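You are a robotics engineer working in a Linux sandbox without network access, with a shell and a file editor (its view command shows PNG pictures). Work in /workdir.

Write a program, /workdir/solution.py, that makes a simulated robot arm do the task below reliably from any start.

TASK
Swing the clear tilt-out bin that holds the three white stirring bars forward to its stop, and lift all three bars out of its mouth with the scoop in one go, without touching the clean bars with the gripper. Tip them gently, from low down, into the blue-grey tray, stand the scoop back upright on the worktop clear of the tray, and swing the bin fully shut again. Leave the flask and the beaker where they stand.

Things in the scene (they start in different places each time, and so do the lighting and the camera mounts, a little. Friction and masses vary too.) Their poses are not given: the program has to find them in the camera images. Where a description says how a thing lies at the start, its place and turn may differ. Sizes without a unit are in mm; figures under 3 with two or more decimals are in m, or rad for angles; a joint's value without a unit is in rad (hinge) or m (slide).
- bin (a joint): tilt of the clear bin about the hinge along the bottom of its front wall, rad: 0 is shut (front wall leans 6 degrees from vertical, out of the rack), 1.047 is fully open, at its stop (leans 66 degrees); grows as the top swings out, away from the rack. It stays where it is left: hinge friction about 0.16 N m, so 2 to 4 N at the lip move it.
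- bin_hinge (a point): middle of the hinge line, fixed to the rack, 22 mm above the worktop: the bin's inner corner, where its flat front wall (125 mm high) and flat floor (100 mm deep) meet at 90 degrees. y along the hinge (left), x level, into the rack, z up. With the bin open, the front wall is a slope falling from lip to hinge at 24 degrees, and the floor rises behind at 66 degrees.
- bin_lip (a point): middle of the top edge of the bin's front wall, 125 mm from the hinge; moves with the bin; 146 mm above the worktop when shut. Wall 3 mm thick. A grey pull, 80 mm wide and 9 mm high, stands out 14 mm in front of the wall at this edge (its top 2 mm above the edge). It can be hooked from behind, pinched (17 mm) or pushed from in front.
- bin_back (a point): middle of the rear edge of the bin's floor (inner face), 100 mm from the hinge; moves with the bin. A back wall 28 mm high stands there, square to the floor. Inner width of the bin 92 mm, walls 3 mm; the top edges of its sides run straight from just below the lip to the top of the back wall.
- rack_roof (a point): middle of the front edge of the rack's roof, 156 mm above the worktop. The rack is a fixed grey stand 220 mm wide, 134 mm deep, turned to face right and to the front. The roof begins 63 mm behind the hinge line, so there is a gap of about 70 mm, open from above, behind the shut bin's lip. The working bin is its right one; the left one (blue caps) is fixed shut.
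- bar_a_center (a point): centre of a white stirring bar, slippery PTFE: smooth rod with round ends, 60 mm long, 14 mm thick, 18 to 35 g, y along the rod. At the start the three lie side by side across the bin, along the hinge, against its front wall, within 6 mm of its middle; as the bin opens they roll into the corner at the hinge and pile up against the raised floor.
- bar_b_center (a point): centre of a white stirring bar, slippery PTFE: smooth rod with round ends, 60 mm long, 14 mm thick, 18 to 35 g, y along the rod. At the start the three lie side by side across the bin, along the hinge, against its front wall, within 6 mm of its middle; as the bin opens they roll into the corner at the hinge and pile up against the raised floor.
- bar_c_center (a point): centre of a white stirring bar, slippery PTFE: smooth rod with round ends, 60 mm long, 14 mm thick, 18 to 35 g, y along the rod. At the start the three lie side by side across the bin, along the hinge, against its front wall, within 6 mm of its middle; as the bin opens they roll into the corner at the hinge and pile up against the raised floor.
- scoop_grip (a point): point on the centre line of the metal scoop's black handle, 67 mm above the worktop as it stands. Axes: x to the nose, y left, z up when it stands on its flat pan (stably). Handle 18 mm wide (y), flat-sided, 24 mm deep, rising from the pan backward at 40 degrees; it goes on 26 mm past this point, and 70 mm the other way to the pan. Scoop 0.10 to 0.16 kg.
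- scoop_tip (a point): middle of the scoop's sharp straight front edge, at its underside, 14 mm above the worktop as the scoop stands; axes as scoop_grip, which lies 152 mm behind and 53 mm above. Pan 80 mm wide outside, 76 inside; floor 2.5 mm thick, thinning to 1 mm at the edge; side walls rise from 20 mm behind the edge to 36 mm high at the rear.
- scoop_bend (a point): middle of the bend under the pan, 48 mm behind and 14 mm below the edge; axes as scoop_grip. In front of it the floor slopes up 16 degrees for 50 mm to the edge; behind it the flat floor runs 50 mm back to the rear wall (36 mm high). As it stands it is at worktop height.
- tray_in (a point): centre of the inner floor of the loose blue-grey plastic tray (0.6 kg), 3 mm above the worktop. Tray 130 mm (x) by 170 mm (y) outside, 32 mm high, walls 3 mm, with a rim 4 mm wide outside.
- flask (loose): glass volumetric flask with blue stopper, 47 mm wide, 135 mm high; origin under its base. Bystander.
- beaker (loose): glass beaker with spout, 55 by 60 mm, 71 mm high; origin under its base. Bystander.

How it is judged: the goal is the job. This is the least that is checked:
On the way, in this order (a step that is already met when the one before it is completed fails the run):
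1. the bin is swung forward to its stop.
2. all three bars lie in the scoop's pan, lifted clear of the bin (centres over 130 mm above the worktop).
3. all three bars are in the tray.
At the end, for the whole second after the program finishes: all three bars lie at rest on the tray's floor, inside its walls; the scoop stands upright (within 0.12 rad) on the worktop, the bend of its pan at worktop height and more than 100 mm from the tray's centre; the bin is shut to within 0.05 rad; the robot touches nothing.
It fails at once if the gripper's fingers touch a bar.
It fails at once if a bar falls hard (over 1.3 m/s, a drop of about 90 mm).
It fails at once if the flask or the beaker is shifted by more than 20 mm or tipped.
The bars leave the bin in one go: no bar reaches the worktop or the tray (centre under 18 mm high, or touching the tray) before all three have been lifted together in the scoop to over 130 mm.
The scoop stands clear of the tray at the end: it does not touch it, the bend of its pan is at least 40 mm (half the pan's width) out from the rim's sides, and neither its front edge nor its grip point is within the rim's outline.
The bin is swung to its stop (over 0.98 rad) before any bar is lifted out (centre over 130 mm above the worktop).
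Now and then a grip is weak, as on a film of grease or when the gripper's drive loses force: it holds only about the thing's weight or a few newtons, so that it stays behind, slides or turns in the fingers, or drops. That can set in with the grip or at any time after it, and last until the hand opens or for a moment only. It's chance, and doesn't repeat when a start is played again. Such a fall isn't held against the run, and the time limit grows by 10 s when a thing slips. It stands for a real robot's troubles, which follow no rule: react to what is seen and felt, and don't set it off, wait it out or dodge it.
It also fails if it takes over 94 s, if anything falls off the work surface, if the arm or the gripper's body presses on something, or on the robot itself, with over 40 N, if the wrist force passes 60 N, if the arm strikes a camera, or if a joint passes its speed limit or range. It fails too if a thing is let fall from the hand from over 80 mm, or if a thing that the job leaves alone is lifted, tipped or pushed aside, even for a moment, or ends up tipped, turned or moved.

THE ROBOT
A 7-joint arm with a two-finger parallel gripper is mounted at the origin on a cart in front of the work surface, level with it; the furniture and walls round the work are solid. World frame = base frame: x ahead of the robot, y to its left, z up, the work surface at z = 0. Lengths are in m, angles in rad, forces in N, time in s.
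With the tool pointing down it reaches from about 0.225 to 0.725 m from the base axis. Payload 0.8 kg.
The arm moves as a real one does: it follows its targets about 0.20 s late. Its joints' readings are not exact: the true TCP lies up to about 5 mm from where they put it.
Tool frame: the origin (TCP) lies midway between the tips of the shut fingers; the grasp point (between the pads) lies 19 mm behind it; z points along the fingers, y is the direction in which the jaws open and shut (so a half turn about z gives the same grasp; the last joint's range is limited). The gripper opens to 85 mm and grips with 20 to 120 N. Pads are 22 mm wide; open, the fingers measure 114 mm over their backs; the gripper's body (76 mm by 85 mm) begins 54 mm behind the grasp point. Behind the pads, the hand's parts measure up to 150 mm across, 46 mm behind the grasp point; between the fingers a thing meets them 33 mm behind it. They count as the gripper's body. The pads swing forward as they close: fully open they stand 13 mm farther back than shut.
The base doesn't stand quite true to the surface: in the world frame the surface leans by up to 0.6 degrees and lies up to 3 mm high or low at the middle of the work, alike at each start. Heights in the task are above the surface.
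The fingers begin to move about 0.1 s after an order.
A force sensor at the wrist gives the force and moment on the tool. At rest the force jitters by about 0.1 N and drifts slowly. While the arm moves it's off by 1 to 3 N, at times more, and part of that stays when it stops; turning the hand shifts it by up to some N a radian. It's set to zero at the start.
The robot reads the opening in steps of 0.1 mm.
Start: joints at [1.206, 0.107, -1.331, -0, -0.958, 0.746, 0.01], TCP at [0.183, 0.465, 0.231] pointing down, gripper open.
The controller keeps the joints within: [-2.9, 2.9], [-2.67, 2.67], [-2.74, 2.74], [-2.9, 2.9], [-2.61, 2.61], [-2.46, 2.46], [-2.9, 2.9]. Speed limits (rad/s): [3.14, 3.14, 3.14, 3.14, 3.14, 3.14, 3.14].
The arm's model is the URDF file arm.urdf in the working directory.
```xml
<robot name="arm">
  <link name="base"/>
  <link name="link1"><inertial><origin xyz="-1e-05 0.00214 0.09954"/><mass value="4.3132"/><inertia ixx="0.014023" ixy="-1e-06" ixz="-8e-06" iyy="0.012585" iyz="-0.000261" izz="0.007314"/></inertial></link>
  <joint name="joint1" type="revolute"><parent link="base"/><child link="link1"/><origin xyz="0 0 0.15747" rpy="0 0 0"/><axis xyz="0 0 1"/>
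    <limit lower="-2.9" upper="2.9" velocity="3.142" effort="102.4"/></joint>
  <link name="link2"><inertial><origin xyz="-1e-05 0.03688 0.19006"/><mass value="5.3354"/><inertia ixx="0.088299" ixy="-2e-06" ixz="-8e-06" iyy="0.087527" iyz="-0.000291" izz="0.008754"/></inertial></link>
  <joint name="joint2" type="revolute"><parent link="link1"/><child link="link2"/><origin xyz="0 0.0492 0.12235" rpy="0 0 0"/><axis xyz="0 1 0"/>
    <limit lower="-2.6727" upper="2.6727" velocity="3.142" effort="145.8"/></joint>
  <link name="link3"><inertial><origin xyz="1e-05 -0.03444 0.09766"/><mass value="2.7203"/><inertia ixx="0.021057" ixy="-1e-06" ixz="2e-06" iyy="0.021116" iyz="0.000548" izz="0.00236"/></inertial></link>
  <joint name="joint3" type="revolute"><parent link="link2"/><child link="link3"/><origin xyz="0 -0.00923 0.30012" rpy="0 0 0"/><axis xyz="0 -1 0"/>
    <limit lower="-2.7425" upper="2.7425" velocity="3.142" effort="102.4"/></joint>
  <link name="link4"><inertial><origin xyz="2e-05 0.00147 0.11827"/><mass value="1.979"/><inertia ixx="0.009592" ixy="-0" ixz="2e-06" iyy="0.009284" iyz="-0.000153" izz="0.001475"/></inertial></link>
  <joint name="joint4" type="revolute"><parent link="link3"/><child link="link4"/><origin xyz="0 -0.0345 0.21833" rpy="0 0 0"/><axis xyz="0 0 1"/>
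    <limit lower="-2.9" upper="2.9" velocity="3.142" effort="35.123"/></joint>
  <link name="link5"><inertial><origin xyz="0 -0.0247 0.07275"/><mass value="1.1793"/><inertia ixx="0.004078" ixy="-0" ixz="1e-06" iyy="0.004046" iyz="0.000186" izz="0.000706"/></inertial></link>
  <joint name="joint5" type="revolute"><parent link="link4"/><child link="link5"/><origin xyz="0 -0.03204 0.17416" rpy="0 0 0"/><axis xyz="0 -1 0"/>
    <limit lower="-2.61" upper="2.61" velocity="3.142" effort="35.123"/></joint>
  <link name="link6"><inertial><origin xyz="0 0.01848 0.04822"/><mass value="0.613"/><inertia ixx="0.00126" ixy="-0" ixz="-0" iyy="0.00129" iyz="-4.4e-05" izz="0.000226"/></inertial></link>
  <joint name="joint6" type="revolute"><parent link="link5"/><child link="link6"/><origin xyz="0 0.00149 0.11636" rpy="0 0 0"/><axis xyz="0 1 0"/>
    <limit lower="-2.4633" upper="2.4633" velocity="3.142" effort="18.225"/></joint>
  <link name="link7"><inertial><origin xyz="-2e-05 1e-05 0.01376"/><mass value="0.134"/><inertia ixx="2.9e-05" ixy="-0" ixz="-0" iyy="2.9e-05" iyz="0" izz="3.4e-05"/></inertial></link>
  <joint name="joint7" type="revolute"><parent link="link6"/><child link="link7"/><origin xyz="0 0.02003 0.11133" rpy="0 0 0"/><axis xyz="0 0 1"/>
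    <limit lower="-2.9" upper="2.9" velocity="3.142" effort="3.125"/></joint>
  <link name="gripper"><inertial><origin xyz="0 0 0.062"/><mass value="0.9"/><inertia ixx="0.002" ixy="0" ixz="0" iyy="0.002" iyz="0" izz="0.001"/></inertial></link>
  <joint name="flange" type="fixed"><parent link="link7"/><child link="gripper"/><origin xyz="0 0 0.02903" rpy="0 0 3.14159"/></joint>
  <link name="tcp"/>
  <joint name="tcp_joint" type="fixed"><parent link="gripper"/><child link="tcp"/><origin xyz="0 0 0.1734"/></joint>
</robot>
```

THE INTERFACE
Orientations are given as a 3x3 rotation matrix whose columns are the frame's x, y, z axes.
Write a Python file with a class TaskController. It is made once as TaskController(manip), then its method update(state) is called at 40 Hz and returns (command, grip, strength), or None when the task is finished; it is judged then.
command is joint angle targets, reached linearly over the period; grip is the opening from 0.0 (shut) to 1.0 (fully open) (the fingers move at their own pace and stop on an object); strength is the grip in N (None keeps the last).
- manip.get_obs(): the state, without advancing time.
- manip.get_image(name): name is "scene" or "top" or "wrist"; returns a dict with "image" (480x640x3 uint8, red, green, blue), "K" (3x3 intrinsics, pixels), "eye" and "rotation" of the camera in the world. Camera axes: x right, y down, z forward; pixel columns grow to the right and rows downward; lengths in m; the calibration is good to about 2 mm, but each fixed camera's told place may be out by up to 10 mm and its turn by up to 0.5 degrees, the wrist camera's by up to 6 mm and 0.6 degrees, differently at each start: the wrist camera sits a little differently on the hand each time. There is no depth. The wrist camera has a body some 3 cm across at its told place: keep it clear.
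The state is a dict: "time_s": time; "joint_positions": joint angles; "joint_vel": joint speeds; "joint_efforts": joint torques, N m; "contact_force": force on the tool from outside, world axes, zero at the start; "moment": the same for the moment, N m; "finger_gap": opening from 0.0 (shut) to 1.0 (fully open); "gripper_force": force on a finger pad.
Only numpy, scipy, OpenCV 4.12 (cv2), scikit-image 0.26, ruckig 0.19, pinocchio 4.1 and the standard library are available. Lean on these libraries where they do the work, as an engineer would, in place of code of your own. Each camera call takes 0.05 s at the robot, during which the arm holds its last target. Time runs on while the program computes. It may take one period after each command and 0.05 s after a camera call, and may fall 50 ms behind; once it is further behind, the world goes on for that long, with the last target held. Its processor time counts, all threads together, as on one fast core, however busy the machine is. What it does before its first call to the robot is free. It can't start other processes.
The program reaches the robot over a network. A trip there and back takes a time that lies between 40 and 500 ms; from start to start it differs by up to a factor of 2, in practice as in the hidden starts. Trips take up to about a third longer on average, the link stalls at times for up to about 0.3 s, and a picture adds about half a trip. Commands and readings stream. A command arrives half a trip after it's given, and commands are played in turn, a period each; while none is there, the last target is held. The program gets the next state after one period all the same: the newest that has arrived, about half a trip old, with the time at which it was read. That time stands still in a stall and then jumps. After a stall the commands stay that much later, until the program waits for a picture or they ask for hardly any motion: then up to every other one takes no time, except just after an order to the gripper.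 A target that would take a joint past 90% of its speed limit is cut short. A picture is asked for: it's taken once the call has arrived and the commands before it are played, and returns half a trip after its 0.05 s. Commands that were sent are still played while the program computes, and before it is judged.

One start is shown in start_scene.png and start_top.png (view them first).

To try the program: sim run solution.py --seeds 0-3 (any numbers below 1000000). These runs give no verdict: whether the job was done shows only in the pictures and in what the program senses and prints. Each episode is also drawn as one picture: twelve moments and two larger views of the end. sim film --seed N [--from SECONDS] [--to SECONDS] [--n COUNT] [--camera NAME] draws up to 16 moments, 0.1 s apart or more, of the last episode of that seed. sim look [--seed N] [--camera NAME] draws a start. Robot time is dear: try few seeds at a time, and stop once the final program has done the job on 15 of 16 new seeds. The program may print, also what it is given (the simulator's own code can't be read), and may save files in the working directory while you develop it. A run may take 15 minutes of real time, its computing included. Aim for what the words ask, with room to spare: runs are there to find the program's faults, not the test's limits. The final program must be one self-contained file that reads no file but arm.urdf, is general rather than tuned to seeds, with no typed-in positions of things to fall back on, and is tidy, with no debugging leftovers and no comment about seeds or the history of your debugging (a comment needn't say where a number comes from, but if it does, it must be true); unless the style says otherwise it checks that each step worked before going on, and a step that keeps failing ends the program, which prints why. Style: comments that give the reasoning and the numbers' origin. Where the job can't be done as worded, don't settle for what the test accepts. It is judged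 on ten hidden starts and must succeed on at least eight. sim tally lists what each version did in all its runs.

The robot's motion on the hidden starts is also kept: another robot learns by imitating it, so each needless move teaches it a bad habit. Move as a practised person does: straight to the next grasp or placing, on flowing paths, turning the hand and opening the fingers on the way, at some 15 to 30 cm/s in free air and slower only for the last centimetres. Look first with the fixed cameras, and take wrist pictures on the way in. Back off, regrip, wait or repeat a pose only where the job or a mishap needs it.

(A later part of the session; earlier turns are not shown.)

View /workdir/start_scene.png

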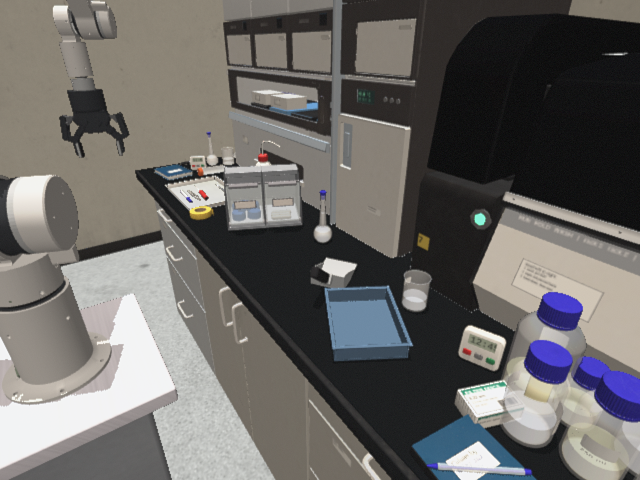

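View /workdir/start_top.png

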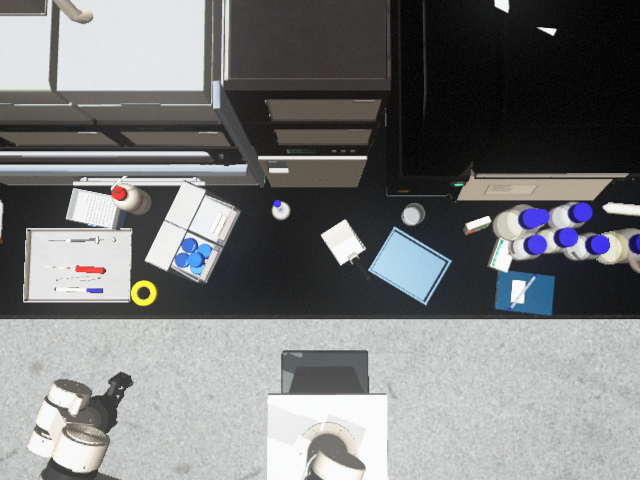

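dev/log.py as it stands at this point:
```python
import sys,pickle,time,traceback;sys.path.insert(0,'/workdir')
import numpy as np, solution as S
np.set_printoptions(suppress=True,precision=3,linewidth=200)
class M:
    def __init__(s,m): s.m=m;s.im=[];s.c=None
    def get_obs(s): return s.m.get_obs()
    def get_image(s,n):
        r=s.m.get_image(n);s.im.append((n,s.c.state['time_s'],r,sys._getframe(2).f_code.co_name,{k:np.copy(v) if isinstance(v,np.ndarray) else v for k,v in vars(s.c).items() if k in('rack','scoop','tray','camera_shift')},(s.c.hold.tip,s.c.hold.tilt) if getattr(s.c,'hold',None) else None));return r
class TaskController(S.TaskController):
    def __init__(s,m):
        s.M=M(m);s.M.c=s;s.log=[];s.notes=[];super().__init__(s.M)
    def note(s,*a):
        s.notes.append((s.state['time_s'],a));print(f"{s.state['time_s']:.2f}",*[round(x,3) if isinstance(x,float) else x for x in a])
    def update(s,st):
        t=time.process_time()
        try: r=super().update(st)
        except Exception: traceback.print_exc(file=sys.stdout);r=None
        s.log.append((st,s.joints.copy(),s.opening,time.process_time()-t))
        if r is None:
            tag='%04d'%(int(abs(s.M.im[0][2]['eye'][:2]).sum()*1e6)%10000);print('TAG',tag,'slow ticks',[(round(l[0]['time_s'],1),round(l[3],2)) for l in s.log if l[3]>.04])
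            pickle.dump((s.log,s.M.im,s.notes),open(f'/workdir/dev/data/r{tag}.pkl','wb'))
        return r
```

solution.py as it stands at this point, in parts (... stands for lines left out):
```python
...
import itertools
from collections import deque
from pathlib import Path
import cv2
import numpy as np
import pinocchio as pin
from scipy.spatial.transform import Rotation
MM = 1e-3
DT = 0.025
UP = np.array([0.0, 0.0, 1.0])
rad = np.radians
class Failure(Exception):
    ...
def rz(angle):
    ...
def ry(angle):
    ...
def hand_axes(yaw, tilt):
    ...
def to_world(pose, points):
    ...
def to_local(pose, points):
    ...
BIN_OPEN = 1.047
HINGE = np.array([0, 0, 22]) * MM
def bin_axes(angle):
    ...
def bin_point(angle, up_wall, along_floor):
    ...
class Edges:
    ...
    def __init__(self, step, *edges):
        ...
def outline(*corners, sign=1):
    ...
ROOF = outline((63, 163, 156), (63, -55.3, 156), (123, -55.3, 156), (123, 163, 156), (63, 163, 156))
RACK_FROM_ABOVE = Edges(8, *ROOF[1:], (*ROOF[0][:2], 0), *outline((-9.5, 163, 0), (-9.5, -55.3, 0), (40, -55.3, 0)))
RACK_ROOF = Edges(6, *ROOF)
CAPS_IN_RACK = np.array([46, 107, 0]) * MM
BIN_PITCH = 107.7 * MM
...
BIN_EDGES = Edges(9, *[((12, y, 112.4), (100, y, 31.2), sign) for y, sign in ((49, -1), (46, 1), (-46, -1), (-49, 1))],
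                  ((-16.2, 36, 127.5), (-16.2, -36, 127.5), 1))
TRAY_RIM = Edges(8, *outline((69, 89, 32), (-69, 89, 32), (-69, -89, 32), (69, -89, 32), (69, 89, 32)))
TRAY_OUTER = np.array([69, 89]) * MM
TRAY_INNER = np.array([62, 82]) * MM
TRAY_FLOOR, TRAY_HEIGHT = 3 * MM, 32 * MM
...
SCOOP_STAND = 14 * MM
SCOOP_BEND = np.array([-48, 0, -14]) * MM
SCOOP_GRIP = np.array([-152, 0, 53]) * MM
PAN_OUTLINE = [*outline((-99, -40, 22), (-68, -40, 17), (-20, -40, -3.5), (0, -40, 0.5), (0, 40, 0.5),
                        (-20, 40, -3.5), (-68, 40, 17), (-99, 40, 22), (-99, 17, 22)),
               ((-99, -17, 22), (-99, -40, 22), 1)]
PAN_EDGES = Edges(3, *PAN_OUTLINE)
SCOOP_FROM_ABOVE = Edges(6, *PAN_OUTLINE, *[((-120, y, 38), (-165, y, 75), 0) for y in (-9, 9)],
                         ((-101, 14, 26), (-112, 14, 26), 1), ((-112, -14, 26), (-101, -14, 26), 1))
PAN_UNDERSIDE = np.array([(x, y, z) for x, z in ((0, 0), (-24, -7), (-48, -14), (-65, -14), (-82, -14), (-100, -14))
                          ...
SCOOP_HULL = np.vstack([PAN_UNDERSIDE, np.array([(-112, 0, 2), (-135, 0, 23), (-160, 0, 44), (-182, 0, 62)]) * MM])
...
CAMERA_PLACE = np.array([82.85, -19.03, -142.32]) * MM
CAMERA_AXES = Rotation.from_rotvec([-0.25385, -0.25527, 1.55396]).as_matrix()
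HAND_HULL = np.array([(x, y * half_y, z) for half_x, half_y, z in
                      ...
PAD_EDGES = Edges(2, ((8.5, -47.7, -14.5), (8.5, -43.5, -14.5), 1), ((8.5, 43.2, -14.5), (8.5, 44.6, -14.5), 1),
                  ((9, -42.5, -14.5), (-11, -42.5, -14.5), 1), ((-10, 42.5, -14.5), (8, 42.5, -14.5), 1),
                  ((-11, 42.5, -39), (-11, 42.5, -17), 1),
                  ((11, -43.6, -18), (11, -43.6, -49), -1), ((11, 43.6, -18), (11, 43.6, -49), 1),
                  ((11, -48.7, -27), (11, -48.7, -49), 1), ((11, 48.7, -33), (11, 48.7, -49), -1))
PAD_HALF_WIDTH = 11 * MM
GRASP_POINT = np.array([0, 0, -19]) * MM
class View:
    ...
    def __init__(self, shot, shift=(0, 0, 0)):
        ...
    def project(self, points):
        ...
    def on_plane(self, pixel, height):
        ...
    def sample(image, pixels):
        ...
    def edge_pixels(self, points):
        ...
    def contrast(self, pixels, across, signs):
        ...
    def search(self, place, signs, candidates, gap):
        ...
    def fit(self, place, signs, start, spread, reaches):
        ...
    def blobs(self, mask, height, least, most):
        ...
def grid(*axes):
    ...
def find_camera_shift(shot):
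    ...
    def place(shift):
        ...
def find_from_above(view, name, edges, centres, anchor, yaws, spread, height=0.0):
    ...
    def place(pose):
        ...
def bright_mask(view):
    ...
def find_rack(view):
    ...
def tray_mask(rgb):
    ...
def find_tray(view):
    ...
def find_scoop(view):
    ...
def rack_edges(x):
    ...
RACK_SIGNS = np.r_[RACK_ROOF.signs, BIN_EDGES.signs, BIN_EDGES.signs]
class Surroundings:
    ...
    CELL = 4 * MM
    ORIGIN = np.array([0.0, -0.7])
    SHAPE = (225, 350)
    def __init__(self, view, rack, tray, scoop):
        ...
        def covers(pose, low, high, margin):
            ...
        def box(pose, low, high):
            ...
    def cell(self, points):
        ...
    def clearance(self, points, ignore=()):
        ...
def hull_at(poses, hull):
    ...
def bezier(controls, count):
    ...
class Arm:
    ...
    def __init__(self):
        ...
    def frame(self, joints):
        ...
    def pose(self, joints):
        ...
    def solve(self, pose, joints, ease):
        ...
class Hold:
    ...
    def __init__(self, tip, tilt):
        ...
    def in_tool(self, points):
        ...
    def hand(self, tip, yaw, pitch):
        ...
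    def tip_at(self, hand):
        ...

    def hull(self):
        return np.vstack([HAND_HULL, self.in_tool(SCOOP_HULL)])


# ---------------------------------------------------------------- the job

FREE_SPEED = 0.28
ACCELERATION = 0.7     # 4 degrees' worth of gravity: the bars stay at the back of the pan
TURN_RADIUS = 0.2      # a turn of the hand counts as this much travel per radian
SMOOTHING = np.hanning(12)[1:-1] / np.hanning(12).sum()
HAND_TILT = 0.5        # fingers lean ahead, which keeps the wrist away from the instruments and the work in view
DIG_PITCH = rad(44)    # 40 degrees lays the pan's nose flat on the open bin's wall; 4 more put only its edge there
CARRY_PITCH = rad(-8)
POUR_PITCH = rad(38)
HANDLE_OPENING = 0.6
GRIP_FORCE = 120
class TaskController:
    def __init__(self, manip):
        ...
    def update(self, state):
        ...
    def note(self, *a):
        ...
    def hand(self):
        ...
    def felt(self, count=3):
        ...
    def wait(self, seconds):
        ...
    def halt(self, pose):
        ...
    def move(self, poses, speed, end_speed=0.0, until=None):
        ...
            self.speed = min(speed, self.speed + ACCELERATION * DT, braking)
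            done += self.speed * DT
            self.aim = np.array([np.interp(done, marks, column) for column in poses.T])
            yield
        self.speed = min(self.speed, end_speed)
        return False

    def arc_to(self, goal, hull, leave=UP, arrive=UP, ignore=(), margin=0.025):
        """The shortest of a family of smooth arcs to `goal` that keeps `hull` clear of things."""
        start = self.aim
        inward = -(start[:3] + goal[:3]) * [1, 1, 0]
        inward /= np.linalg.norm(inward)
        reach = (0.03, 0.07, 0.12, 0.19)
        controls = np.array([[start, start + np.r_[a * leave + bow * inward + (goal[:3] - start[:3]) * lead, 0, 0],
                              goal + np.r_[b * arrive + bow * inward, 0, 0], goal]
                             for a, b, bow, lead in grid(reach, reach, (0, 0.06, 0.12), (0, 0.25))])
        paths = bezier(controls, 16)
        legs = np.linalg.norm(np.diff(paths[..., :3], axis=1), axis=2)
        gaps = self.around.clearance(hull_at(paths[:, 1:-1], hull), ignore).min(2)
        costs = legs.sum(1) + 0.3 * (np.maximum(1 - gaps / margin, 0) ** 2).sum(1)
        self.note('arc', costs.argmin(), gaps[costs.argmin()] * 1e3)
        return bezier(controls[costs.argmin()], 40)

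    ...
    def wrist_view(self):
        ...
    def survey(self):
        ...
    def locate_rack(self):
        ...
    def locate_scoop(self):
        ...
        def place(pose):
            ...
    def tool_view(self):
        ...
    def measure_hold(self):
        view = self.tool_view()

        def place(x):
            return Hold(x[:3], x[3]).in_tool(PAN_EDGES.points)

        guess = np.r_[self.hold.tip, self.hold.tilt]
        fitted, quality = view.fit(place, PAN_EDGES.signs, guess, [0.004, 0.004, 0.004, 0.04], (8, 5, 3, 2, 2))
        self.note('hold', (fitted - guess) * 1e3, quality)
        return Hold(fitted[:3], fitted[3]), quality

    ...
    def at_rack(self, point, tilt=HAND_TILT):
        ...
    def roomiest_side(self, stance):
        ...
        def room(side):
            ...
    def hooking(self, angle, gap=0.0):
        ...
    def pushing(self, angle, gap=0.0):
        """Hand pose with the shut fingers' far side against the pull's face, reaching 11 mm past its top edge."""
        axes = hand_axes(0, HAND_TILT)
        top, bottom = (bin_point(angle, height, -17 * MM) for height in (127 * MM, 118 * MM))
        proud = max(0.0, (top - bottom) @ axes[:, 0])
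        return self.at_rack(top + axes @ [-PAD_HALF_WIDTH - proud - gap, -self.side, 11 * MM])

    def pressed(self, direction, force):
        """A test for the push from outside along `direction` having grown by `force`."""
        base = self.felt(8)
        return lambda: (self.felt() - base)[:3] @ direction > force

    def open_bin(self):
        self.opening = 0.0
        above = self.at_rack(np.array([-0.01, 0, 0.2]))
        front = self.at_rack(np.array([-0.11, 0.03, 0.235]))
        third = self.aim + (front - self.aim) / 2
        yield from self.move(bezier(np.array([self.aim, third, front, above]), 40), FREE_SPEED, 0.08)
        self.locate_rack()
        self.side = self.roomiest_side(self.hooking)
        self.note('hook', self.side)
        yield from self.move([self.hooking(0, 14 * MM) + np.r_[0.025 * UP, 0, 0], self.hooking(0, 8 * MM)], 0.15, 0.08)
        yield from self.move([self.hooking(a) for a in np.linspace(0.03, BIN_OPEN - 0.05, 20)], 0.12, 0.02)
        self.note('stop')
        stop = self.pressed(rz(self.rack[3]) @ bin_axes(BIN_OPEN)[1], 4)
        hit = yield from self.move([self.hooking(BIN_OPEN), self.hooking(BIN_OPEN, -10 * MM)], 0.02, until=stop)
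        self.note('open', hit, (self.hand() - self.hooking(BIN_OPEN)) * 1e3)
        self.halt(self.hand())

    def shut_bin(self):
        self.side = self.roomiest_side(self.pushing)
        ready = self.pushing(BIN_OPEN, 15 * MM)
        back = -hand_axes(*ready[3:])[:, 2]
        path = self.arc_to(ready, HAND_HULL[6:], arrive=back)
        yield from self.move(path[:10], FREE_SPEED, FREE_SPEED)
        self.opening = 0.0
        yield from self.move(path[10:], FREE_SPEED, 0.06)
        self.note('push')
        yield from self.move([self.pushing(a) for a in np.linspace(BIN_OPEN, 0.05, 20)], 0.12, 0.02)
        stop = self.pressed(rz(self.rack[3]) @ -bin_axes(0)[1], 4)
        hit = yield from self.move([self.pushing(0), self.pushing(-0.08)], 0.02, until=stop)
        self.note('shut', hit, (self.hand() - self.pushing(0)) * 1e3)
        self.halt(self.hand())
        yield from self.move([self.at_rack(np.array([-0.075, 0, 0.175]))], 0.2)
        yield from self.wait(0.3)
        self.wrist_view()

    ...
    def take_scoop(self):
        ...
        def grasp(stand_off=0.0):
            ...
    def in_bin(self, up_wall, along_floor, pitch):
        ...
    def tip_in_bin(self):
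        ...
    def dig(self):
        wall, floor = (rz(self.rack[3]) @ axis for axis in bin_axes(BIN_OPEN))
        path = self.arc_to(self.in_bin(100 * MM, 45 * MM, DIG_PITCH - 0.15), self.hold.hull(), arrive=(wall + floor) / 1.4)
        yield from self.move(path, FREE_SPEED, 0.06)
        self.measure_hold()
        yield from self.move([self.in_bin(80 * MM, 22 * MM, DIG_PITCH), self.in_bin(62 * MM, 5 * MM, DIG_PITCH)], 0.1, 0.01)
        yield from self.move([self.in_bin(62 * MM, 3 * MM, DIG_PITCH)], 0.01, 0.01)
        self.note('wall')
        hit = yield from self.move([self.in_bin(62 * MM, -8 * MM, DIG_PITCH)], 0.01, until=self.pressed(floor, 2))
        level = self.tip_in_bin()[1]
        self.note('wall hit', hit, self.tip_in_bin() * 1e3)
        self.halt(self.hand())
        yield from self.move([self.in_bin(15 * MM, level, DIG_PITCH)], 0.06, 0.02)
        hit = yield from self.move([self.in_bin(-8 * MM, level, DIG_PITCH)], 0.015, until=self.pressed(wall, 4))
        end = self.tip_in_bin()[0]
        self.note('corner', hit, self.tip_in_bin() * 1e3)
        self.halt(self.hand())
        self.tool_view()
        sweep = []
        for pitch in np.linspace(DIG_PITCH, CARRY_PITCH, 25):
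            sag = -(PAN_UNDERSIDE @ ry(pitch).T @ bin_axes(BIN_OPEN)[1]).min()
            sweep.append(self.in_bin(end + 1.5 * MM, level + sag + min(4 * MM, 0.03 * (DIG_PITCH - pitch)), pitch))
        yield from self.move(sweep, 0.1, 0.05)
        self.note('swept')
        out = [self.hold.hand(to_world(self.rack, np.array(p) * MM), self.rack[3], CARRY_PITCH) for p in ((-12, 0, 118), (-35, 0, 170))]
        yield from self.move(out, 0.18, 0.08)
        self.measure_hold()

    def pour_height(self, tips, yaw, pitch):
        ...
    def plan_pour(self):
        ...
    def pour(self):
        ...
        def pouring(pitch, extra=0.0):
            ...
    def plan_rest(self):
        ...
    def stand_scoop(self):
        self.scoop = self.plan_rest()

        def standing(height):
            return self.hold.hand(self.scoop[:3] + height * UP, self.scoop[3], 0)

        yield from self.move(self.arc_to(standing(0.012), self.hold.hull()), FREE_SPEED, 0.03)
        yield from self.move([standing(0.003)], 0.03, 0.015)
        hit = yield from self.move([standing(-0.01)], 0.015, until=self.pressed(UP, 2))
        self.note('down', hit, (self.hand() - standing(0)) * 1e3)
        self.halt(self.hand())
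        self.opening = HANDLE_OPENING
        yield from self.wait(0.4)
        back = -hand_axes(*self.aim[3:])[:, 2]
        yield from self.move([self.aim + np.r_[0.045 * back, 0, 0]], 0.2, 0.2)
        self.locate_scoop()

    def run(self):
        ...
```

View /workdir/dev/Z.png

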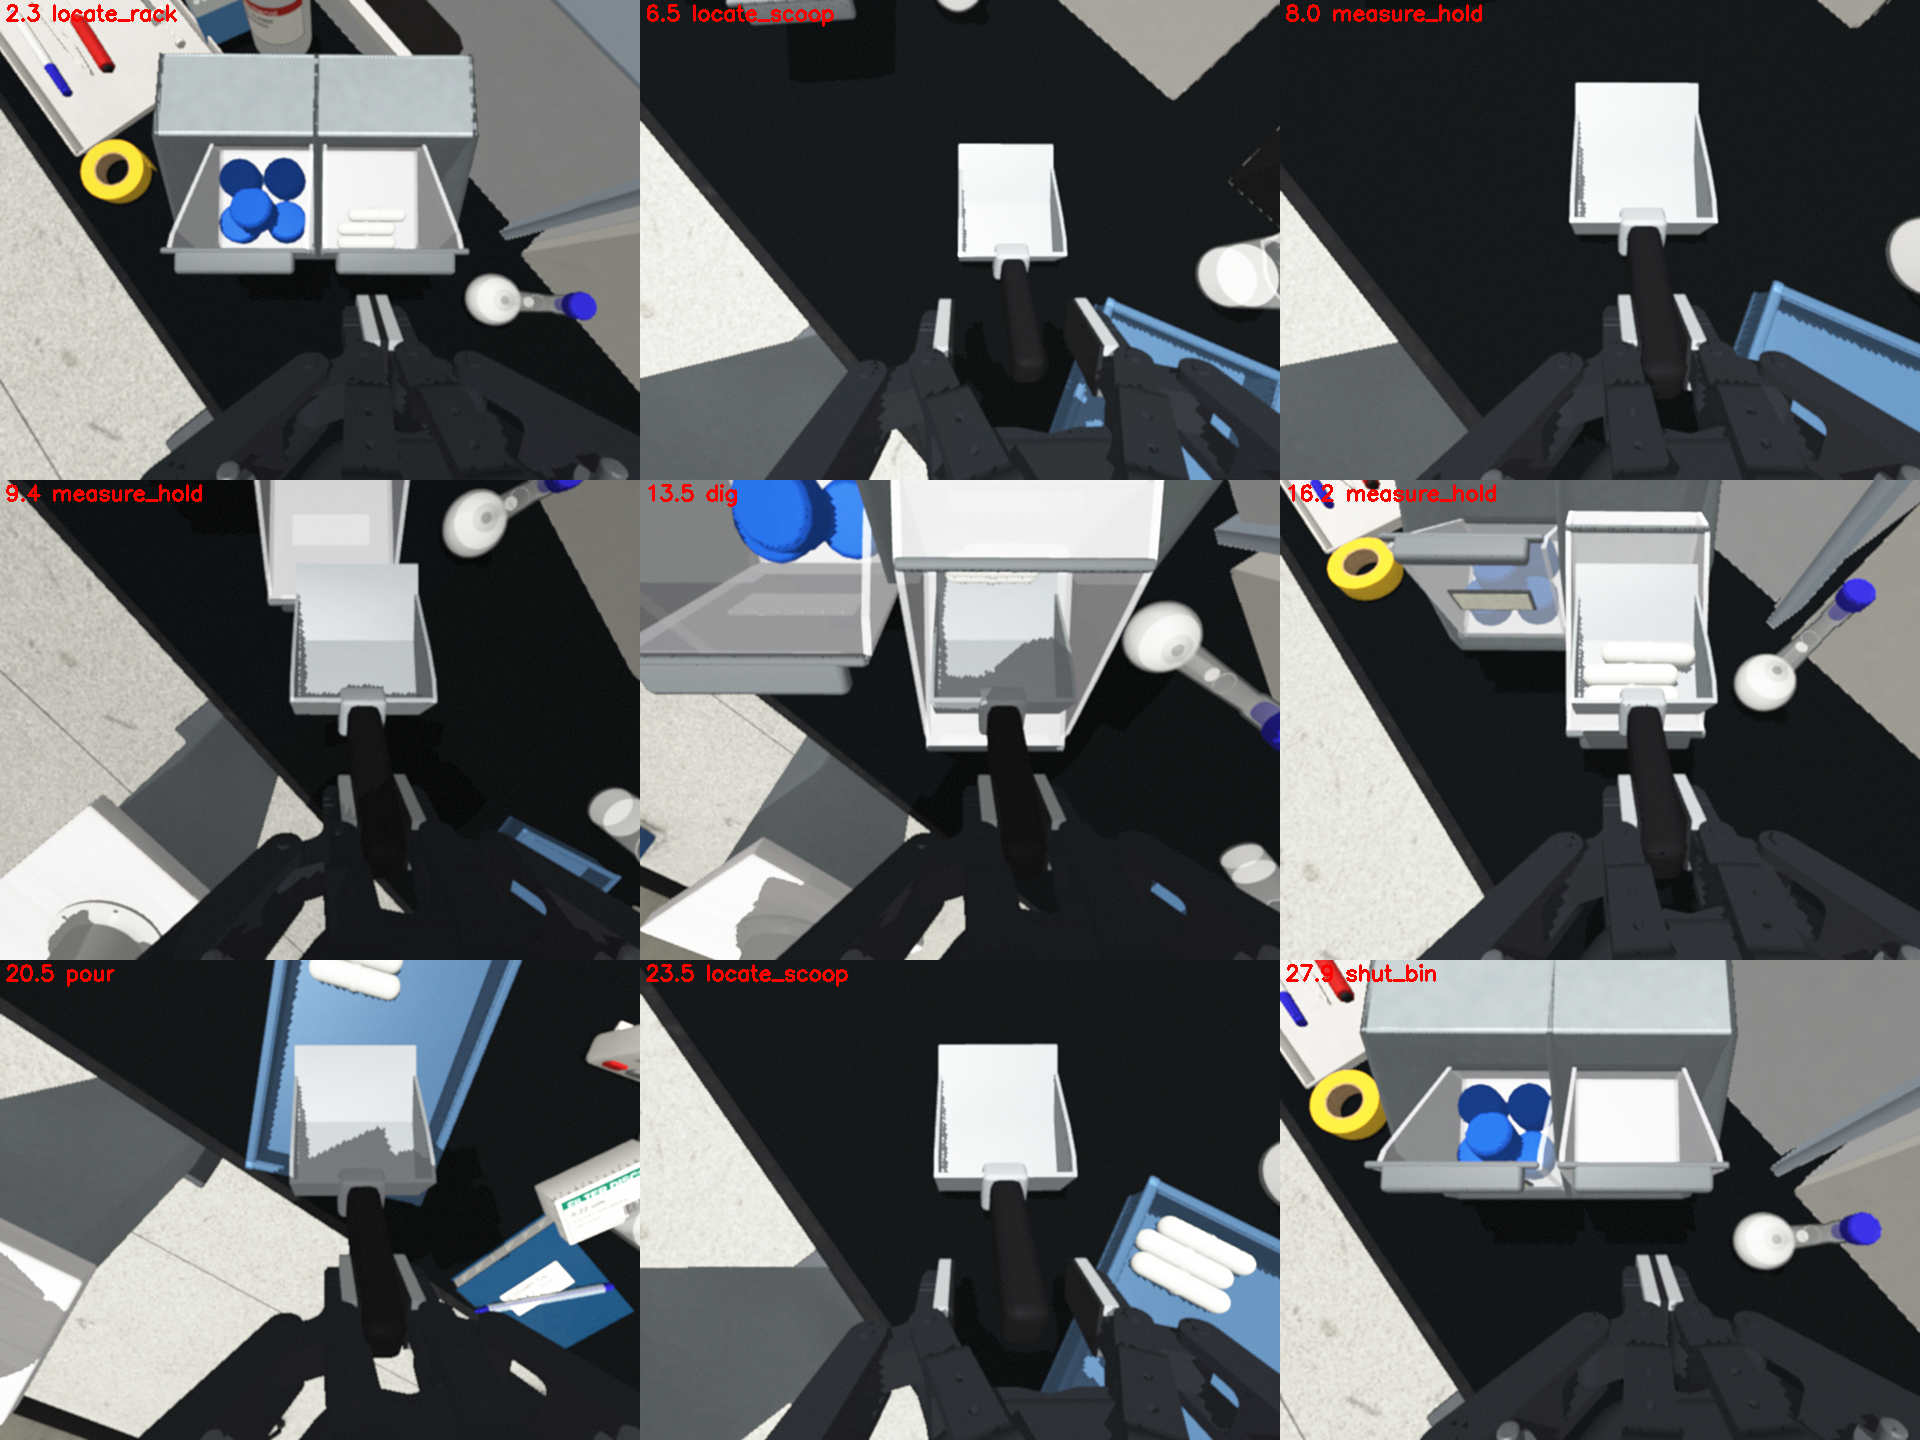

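```bash
cd /workdir; python3 - <<'E'
s=open('solution.py').read()
a=s.index("    def pressed(");b=s.index("    def open_bin")
s=s[:a]+s[b:]
s=s.replace("    def arc_to(",'''    def touch(self, poses, speed, direction, force):
        """Creep through the poses until something pushes back along `direction` with `force`.

        Stops where the hand then is, and returns whether it was felt.
        """
        base = self.felt(8)

        def pushed():
            return (self.felt() - base)[:3] @ direction > force

        yield from self.move(poses, speed, until=pushed)
        for _ in range(round(LAG / DT)):
            if pushed():
                self.halt(self.hand() + np.r_[0.3 * MM * direction, 0, 0])
                return True
            yield
        return False

    def arc_to(''')
s=s.replace("FREE_SPEED = ","LAG = 0.45             # from aiming somewhere to reading the arm there: smoothing, network and servo\nFREE_SPEED = ")
s=s.replace('''        stop = self.pressed(rz(self.rack[3]) @ bin_axes(BIN_OPEN)[1], 4)
        hit = yield from self.move([self.hooking(BIN_OPEN), self.hooking(BIN_OPEN, -10 * MM)], 0.02, until=stop)
''','''        hit = yield from self.touch([self.hooking(BIN_OPEN), self.hooking(BIN_OPEN, -8 * MM)], 0.02, rz(self.rack[3]) @ bin_axes(BIN_OPEN)[1], 3)
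''')
s=s.replace('''        stop = self.pressed(rz(self.rack[3]) @ -bin_axes(0)[1], 4)
        hit = yield from self.move([self.pushing(0), self.pushing(-0.08)], 0.02, until=stop)
''','''        hit = yield from self.touch([self.pushing(0), self.pushing(-0.06)], 0.02, rz(self.rack[3]) @ -bin_axes(0)[1], 3)
''')
s=s.replace("self.move([self.in_bin(62 * MM, -8 * MM, DIG_PITCH)], 0.01, until=self.pressed(floor, 2))","self.touch([self.in_bin(62 * MM, -6 * MM, DIG_PITCH)], 0.01, floor, 1.5)")
s=s.replace("self.move([self.in_bin(-8 * MM, level, DIG_PITCH)], 0.015, until=self.pressed(wall, 4))","self.touch([self.in_bin(-6 * MM, level, DIG_PITCH)], 0.015, wall, 3.5)")
s=s.replace("self.move([standing(-0.01)], 0.015, until=self.pressed(UP, 2))","self.touch([standing(-0.008)], 0.015, UP, 1.5)")
s=s.replace("62 * MM, 5 * MM","62 * MM, 8 * MM").replace("62 * MM, 3 * MM","62 * MM, 6 * MM")
s=s.replace("        self.halt(self.hand())\n","").replace("        self.tool_view()\n        sweep","        sweep")
open('solution.py','w').write(s)
E
sim run dev/log.py --seeds 1-6 | grep -v " arc \| tip \|push\|stop\|close$\|wall$\|swept"
```

```text
seed 1: ran (32.68 s, 0.08 s of it while the program computed)
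  peaks (forces smoothed over 0.04 s; joint_speed as a share of its limit): {'wrist_N': 12.15, 'joint_speed': 0.49}
  printed:
    0.00 survey [ 4.278 -0.629  0.531] [ 0.59   0.302 -0.     1.137] [ 0.553 -0.041  0.     1.476] [ 0.518 -0.2    0.014  0.993] 0.348
    2.35 rack [ 0.593  0.293 -0.001  1.143 -0.   ] [ 2.376 -9.285 -0.612  6.111] 0.717
    2.35 hook 0.0
    4.81 open True [0.348 0.632 0.978 0.781 2.384]
    7.37 scoop [ 0.525 -0.21   0.022  1.002] [  6.963 -10.369   7.685   9.229] 0.928
    8.93 closed 0.0 0.182
    8.93 hold [ -0.623  -1.045  -8.506 -10.263] 0.306
    11.20 hold [ 1.945 -3.79  -0.71   0.123] 0.216
    13.84 wall hit False [61.998 -5.939]
    16.54 corner False [-5.593 -6.119]
    19.19 hold [-16.001   0.682 -16.395 -24.732] 0.189
    19.19 pour (np.float64(0.03169242203278923), array([ 0.005, -0.02 ,  0.   ]), np.float64(0.09590298122790286), np.float64(0.07200000571976911))
    22.93 rest (np.float64(0.6516375388067034), array([ 0.558, -0.201,  0.022, -0.166]), np.float64(0.036000002859884556))
    25.55 down False [-0.038  0.014 -7.726 -0.01  -0.149]
    26.32 scoop [ 0.553 -0.228  0.019 -0.172] [ -5.072 -27.512  -2.565  -6.386] 0.09
    30.32 shut False [ 0.565  3.426 -0.014  1.824 -4.957]
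    TAG 5294 slow ticks [(0.0, 0.16), (22.9, 0.08)]
seed 2: ran (30.12 s)
  peaks (forces smoothed over 0.04 s; joint_speed as a share of its limit): {'wrist_N': 16.52, 'joint_speed': 0.42}
  printed:
    0.00 survey [-0.29  -2.576 -1.39 ] [ 0.582  0.258 -0.     0.923] [0.531 0.053 0.    0.734] [ 0.573 -0.205  0.014  0.876] 0.364
    2.23 rack [ 0.571  0.256 -0.001  0.92  -0.   ] [-10.513  -2.453  -0.562  -2.27 ] 0.807
    2.23 hook 0.0
    4.72 open True [0.676 0.204 0.609 0.005 4.367]
    7.04 scoop [ 0.566 -0.205  0.023  0.886] [-7.091 -0.335  8.869  9.804] 1.0
    8.53 closed 0.195 117.26
    8.53 hold [ 0.245  0.181  2.127 17.263] 1.0
    10.67 hold [-0.225  0.07   1.05   1.18 ] 0.802
    12.55 wall hit True [60.531  3.612]
    14.75 corner True [2.483 3.312]
    17.36 hold [-0.732  0.177  1.401  5.588] 0.937
    17.36 pour (np.float64(0.030556393496842756), array([0.005, 0.   , 0.   ]), np.float64(0.7458993488514343), np.float64(0.05513799479065698))
    20.89 rest (np.float64(0.4979044660989671), array([ 0.634, -0.067,  0.023,  0.746]), np.float64(0.03437519865899769))
    23.16 down True [ 0.357  0.028 -0.017  0.713  0.627]
    23.93 scoop [ 0.635 -0.068  0.022  0.743] [ 0.889 -1.474 -1.353 -2.978] 0.856
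    27.76 shut True [ 1.136  2.165 -0.6    1.376 -7.013]
    TAG 6065 slow ticks [(0.0, 0.12), (20.9, 0.07)]
seed 3: ran (29.58 s, 0.07 s of it while the program computed)
  peaks (forces smoothed over 0.04 s; joint_speed as a share of its limit): {'wrist_N': 12.81, 'joint_speed': 0.41}
  printed:
    0.00 survey [0.122 1.47  2.528] [ 0.588  0.26  -0.     1.284] [ 0.455 -0.311  0.    -0.312] [0.578 0.015 0.014 0.655] 0.356
    2.36 rack [ 0.585  0.269  0.     1.284 -0.   ] [-3.554  8.93   0.045  0.249] 0.755
    2.36 hook 0.02
    4.88 open True [0.35  0.271 0.711 0.695 2.843]
    6.48 scoop [0.576 0.027 0.02  0.663] [-2.583 11.738  6.214  8.378] 1.0
    8.03 closed 0.195 116.931
    8.03 hold [-0.564 -0.267  2.159 20.142] 1.0
    9.50 hold [-0.379  0.023  0.881  5.818] 0.964
    11.23 wall hit True [61.223  3.282]
    13.53 corner True [1.612 2.881]
    16.10 hold [-0.417 -0.521 -0.119  6.349] 0.847
    16.10 pour (np.float64(0.044519702262332345), array([0., 0., 0.]), np.float64(0.4988724532475135), np.float64(0.04238759774121147))
    20.73 rest (np.float64(0.5988317494514532), array([0.521, 0.   , 0.02 , 1.022]), np.float64(0.044787600151554766))
    22.93 down True [ 0.347 -0.268  1.981  0.299  0.184]
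    23.70 scoop [0.521 0.    0.021 1.029] [ 0.084 -0.135  0.452  6.195] 0.856
    27.27 shut True [-0.147  3.233 -0.106  1.707 -4.447]
    TAG 0596 slow ticks [(0.0, 0.13), (20.7, 0.09)]
seed 4: ran (29.64 s, 0.09 s of it while the program computed)
  peaks (forces smoothed over 0.04 s; joint_speed as a share of its limit): {'wrist_N': 18.59, 'joint_speed': 0.45}
  printed:
    0.00 survey [ 0.216  4.407 -4.196] [ 0.588  0.266 -0.     0.915] [ 0.48   0.028 -0.    -1.305] [ 0.571 -0.209  0.014  0.558] 0.348
    2.33 rack [ 0.593  0.267 -0.001  0.93  -0.   ] [ 4.499  0.223 -0.633 14.999] 0.849
    2.33 hook 0.0
    4.95 open True [0.71  0.294 1.069 0.073 2.609]
    7.25 scoop [ 0.579 -0.21   0.023  0.577] [ 8.446 -0.632  9.28  18.462] 1.0
    8.97 closed 0.195 116.98
    8.97 hold [-1.007 -0.684  3.306 18.188] 1.0
    11.06 hold [-0.357  0.042  0.826  4.422] 0.982
    12.85 wall hit True [60.559  3.837]
    15.07 corner True [2.937 2.647]
    17.67 hold [ 0.383 -0.087 -0.085 -3.105] 0.964
    17.67 pour (np.float64(0.022616701042164476), array([-0.01,  0.02,  0.  ]), np.float64(0.4934059598174097), np.float64(0.09270078926609454))
    21.23 rest (np.float64(0.5048269434399275), array([ 0.618, -0.078,  0.023,  0.493]), np.float64(0.030362800059093725))
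    22.79 down True [-1.354 -0.772 15.733  2.764 -8.737]
    23.57 scoop [ 0.613 -0.077  0.021  0.486] [-4.509  0.968 -2.117 -7.342] 0.856
    27.28 shut True [ 1.573  2.888 -0.056  1.448 -5.836]
    TAG 5864 slow ticks [(0.0, 0.16), (21.2, 0.09)]
seed 5: ran (30.09 s, 0.06 s of it while the program computed)
  peaks (forces smoothed over 0.04 s; joint_speed as a share of its limit): {'wrist_N': 16.63, 'joint_speed': 0.34}
  printed:
    0.00 survey [-0.97   6.187 -1.101] [ 0.594  0.279 -0.     0.967] [ 0.465 -0.218  0.     0.54 ] [ 0.61  -0.019  0.014  0.528] 0.356
    2.52 rack [ 0.592  0.282 -0.     0.969 -0.   ] [-1.678  2.575 -0.322  2.496] 0.764
    2.52 hook 0.0
    5.16 open True [-0.271  0.757  0.605  1.129  3.513]
    6.86 scoop [ 0.61  -0.016  0.021  0.53 ] [0.145 2.687 7.209 2.729] 1.0
    8.43 closed 0.195 116.9
    8.43 hold [-0.44   0.449  2.306 14.39 ] 1.0
    9.97 hold [-0.247  0.047  0.881  5.541] 0.793
    11.78 wall hit True [60.733  3.46 ]
    14.09 corner True [1.478 3.202]
    16.68 hold [-0.475  0.152  0.906  0.834] 0.919
    16.68 pour (np.float64(0.03241037513081724), array([0.005, 0.   , 0.   ]), np.float64(0.6199416491993381), np.float64(0.07590079366233825))
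    21.18 rest (np.float64(0.4954362744692229), array([0.581, 0.025, 0.021, 0.62 ]), np.float64(0.030623814740940097))
    23.50 down True [ 0.546 -0.239  0.206  0.408  0.893]
    24.27 scoop [0.583 0.024 0.02  0.617] [ 1.769 -1.013 -1.127 -3.259] 0.856
    27.72 shut True [ 1.284  2.766 -0.236  1.34  -5.413]
    TAG 1402 slow ticks [(0.0, 0.11), (21.2, 0.08)]
seed 6: ran (28.51 s, 0.09 s of it while the program computed)
  peaks (forces smoothed over 0.04 s; joint_speed as a share of its limit): {'wrist_N': 15.53, 'joint_speed': 0.41}
  printed:
    0.00 survey [-1.498  0.558  4.219] [ 0.585  0.255 -0.     1.002] [ 0.498 -0.224  0.     1.516] [ 0.606 -0.018  0.014  0.749] 0.356
    2.36 rack [ 0.584  0.259 -0.     1.002 -0.   ] [-1.029  3.93  -0.459 -0.061] 0.892
    2.36 hook 0.0
    5.06 open True [0.051 0.844 0.918 0.961 3.552]
    6.75 scoop [ 0.603 -0.011  0.021  0.756] [-3.018  7.072  7.323  6.831] 1.0
    8.29 closed 0.195 116.907
    8.29 hold [-0.701 -0.297  2.833 18.262] 1.0
    9.80 hold [-0.383  0.065  0.851  8.235] 0.991
    10.92 wall hit True [70.459 13.693]
    12.61 corner True [14.913 13.116]
    15.12 hold [-1.497 -0.472  1.026 13.915] 0.937
    15.12 pour (np.float64(0.02907442815479773), array([ 0.005, -0.02 ,  0.   ]), np.float64(0.12894586486123882), np.float64(0.0991503949382792))
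    19.40 rest (np.float64(0.46836158203991207), array([ 0.596, -0.052,  0.021,  0.129]), np.float64(0.04800000084890052))
    21.88 down True [ 1.715 -0.698 -0.534 -0.258  4.386]
    22.64 scoop [ 0.6   -0.053  0.02   0.131] [ 4.399 -1.722 -1.418  2.089] 0.856
    26.18 shut True [ 1.172  3.223 -0.18   1.632 -5.285]
    TAG 9737 slow ticks [(0.0, 0.15), (19.4, 0.07)]
seed 1 drawn, picture: /workdir/pics/film_24_1.png
seed 2 drawn, picture: /workdir/pics/film_24_2.png
seed 3 drawn, picture: /workdir/pics/film_24_3.png
seed 4 drawn, picture: /workdir/pics/film_24_4.png
seed 5 drawn, picture: /workdir/pics/film_24_5.png
seed 6 drawn, picture: /workdir/pics/film_24_6.png
6 run
```

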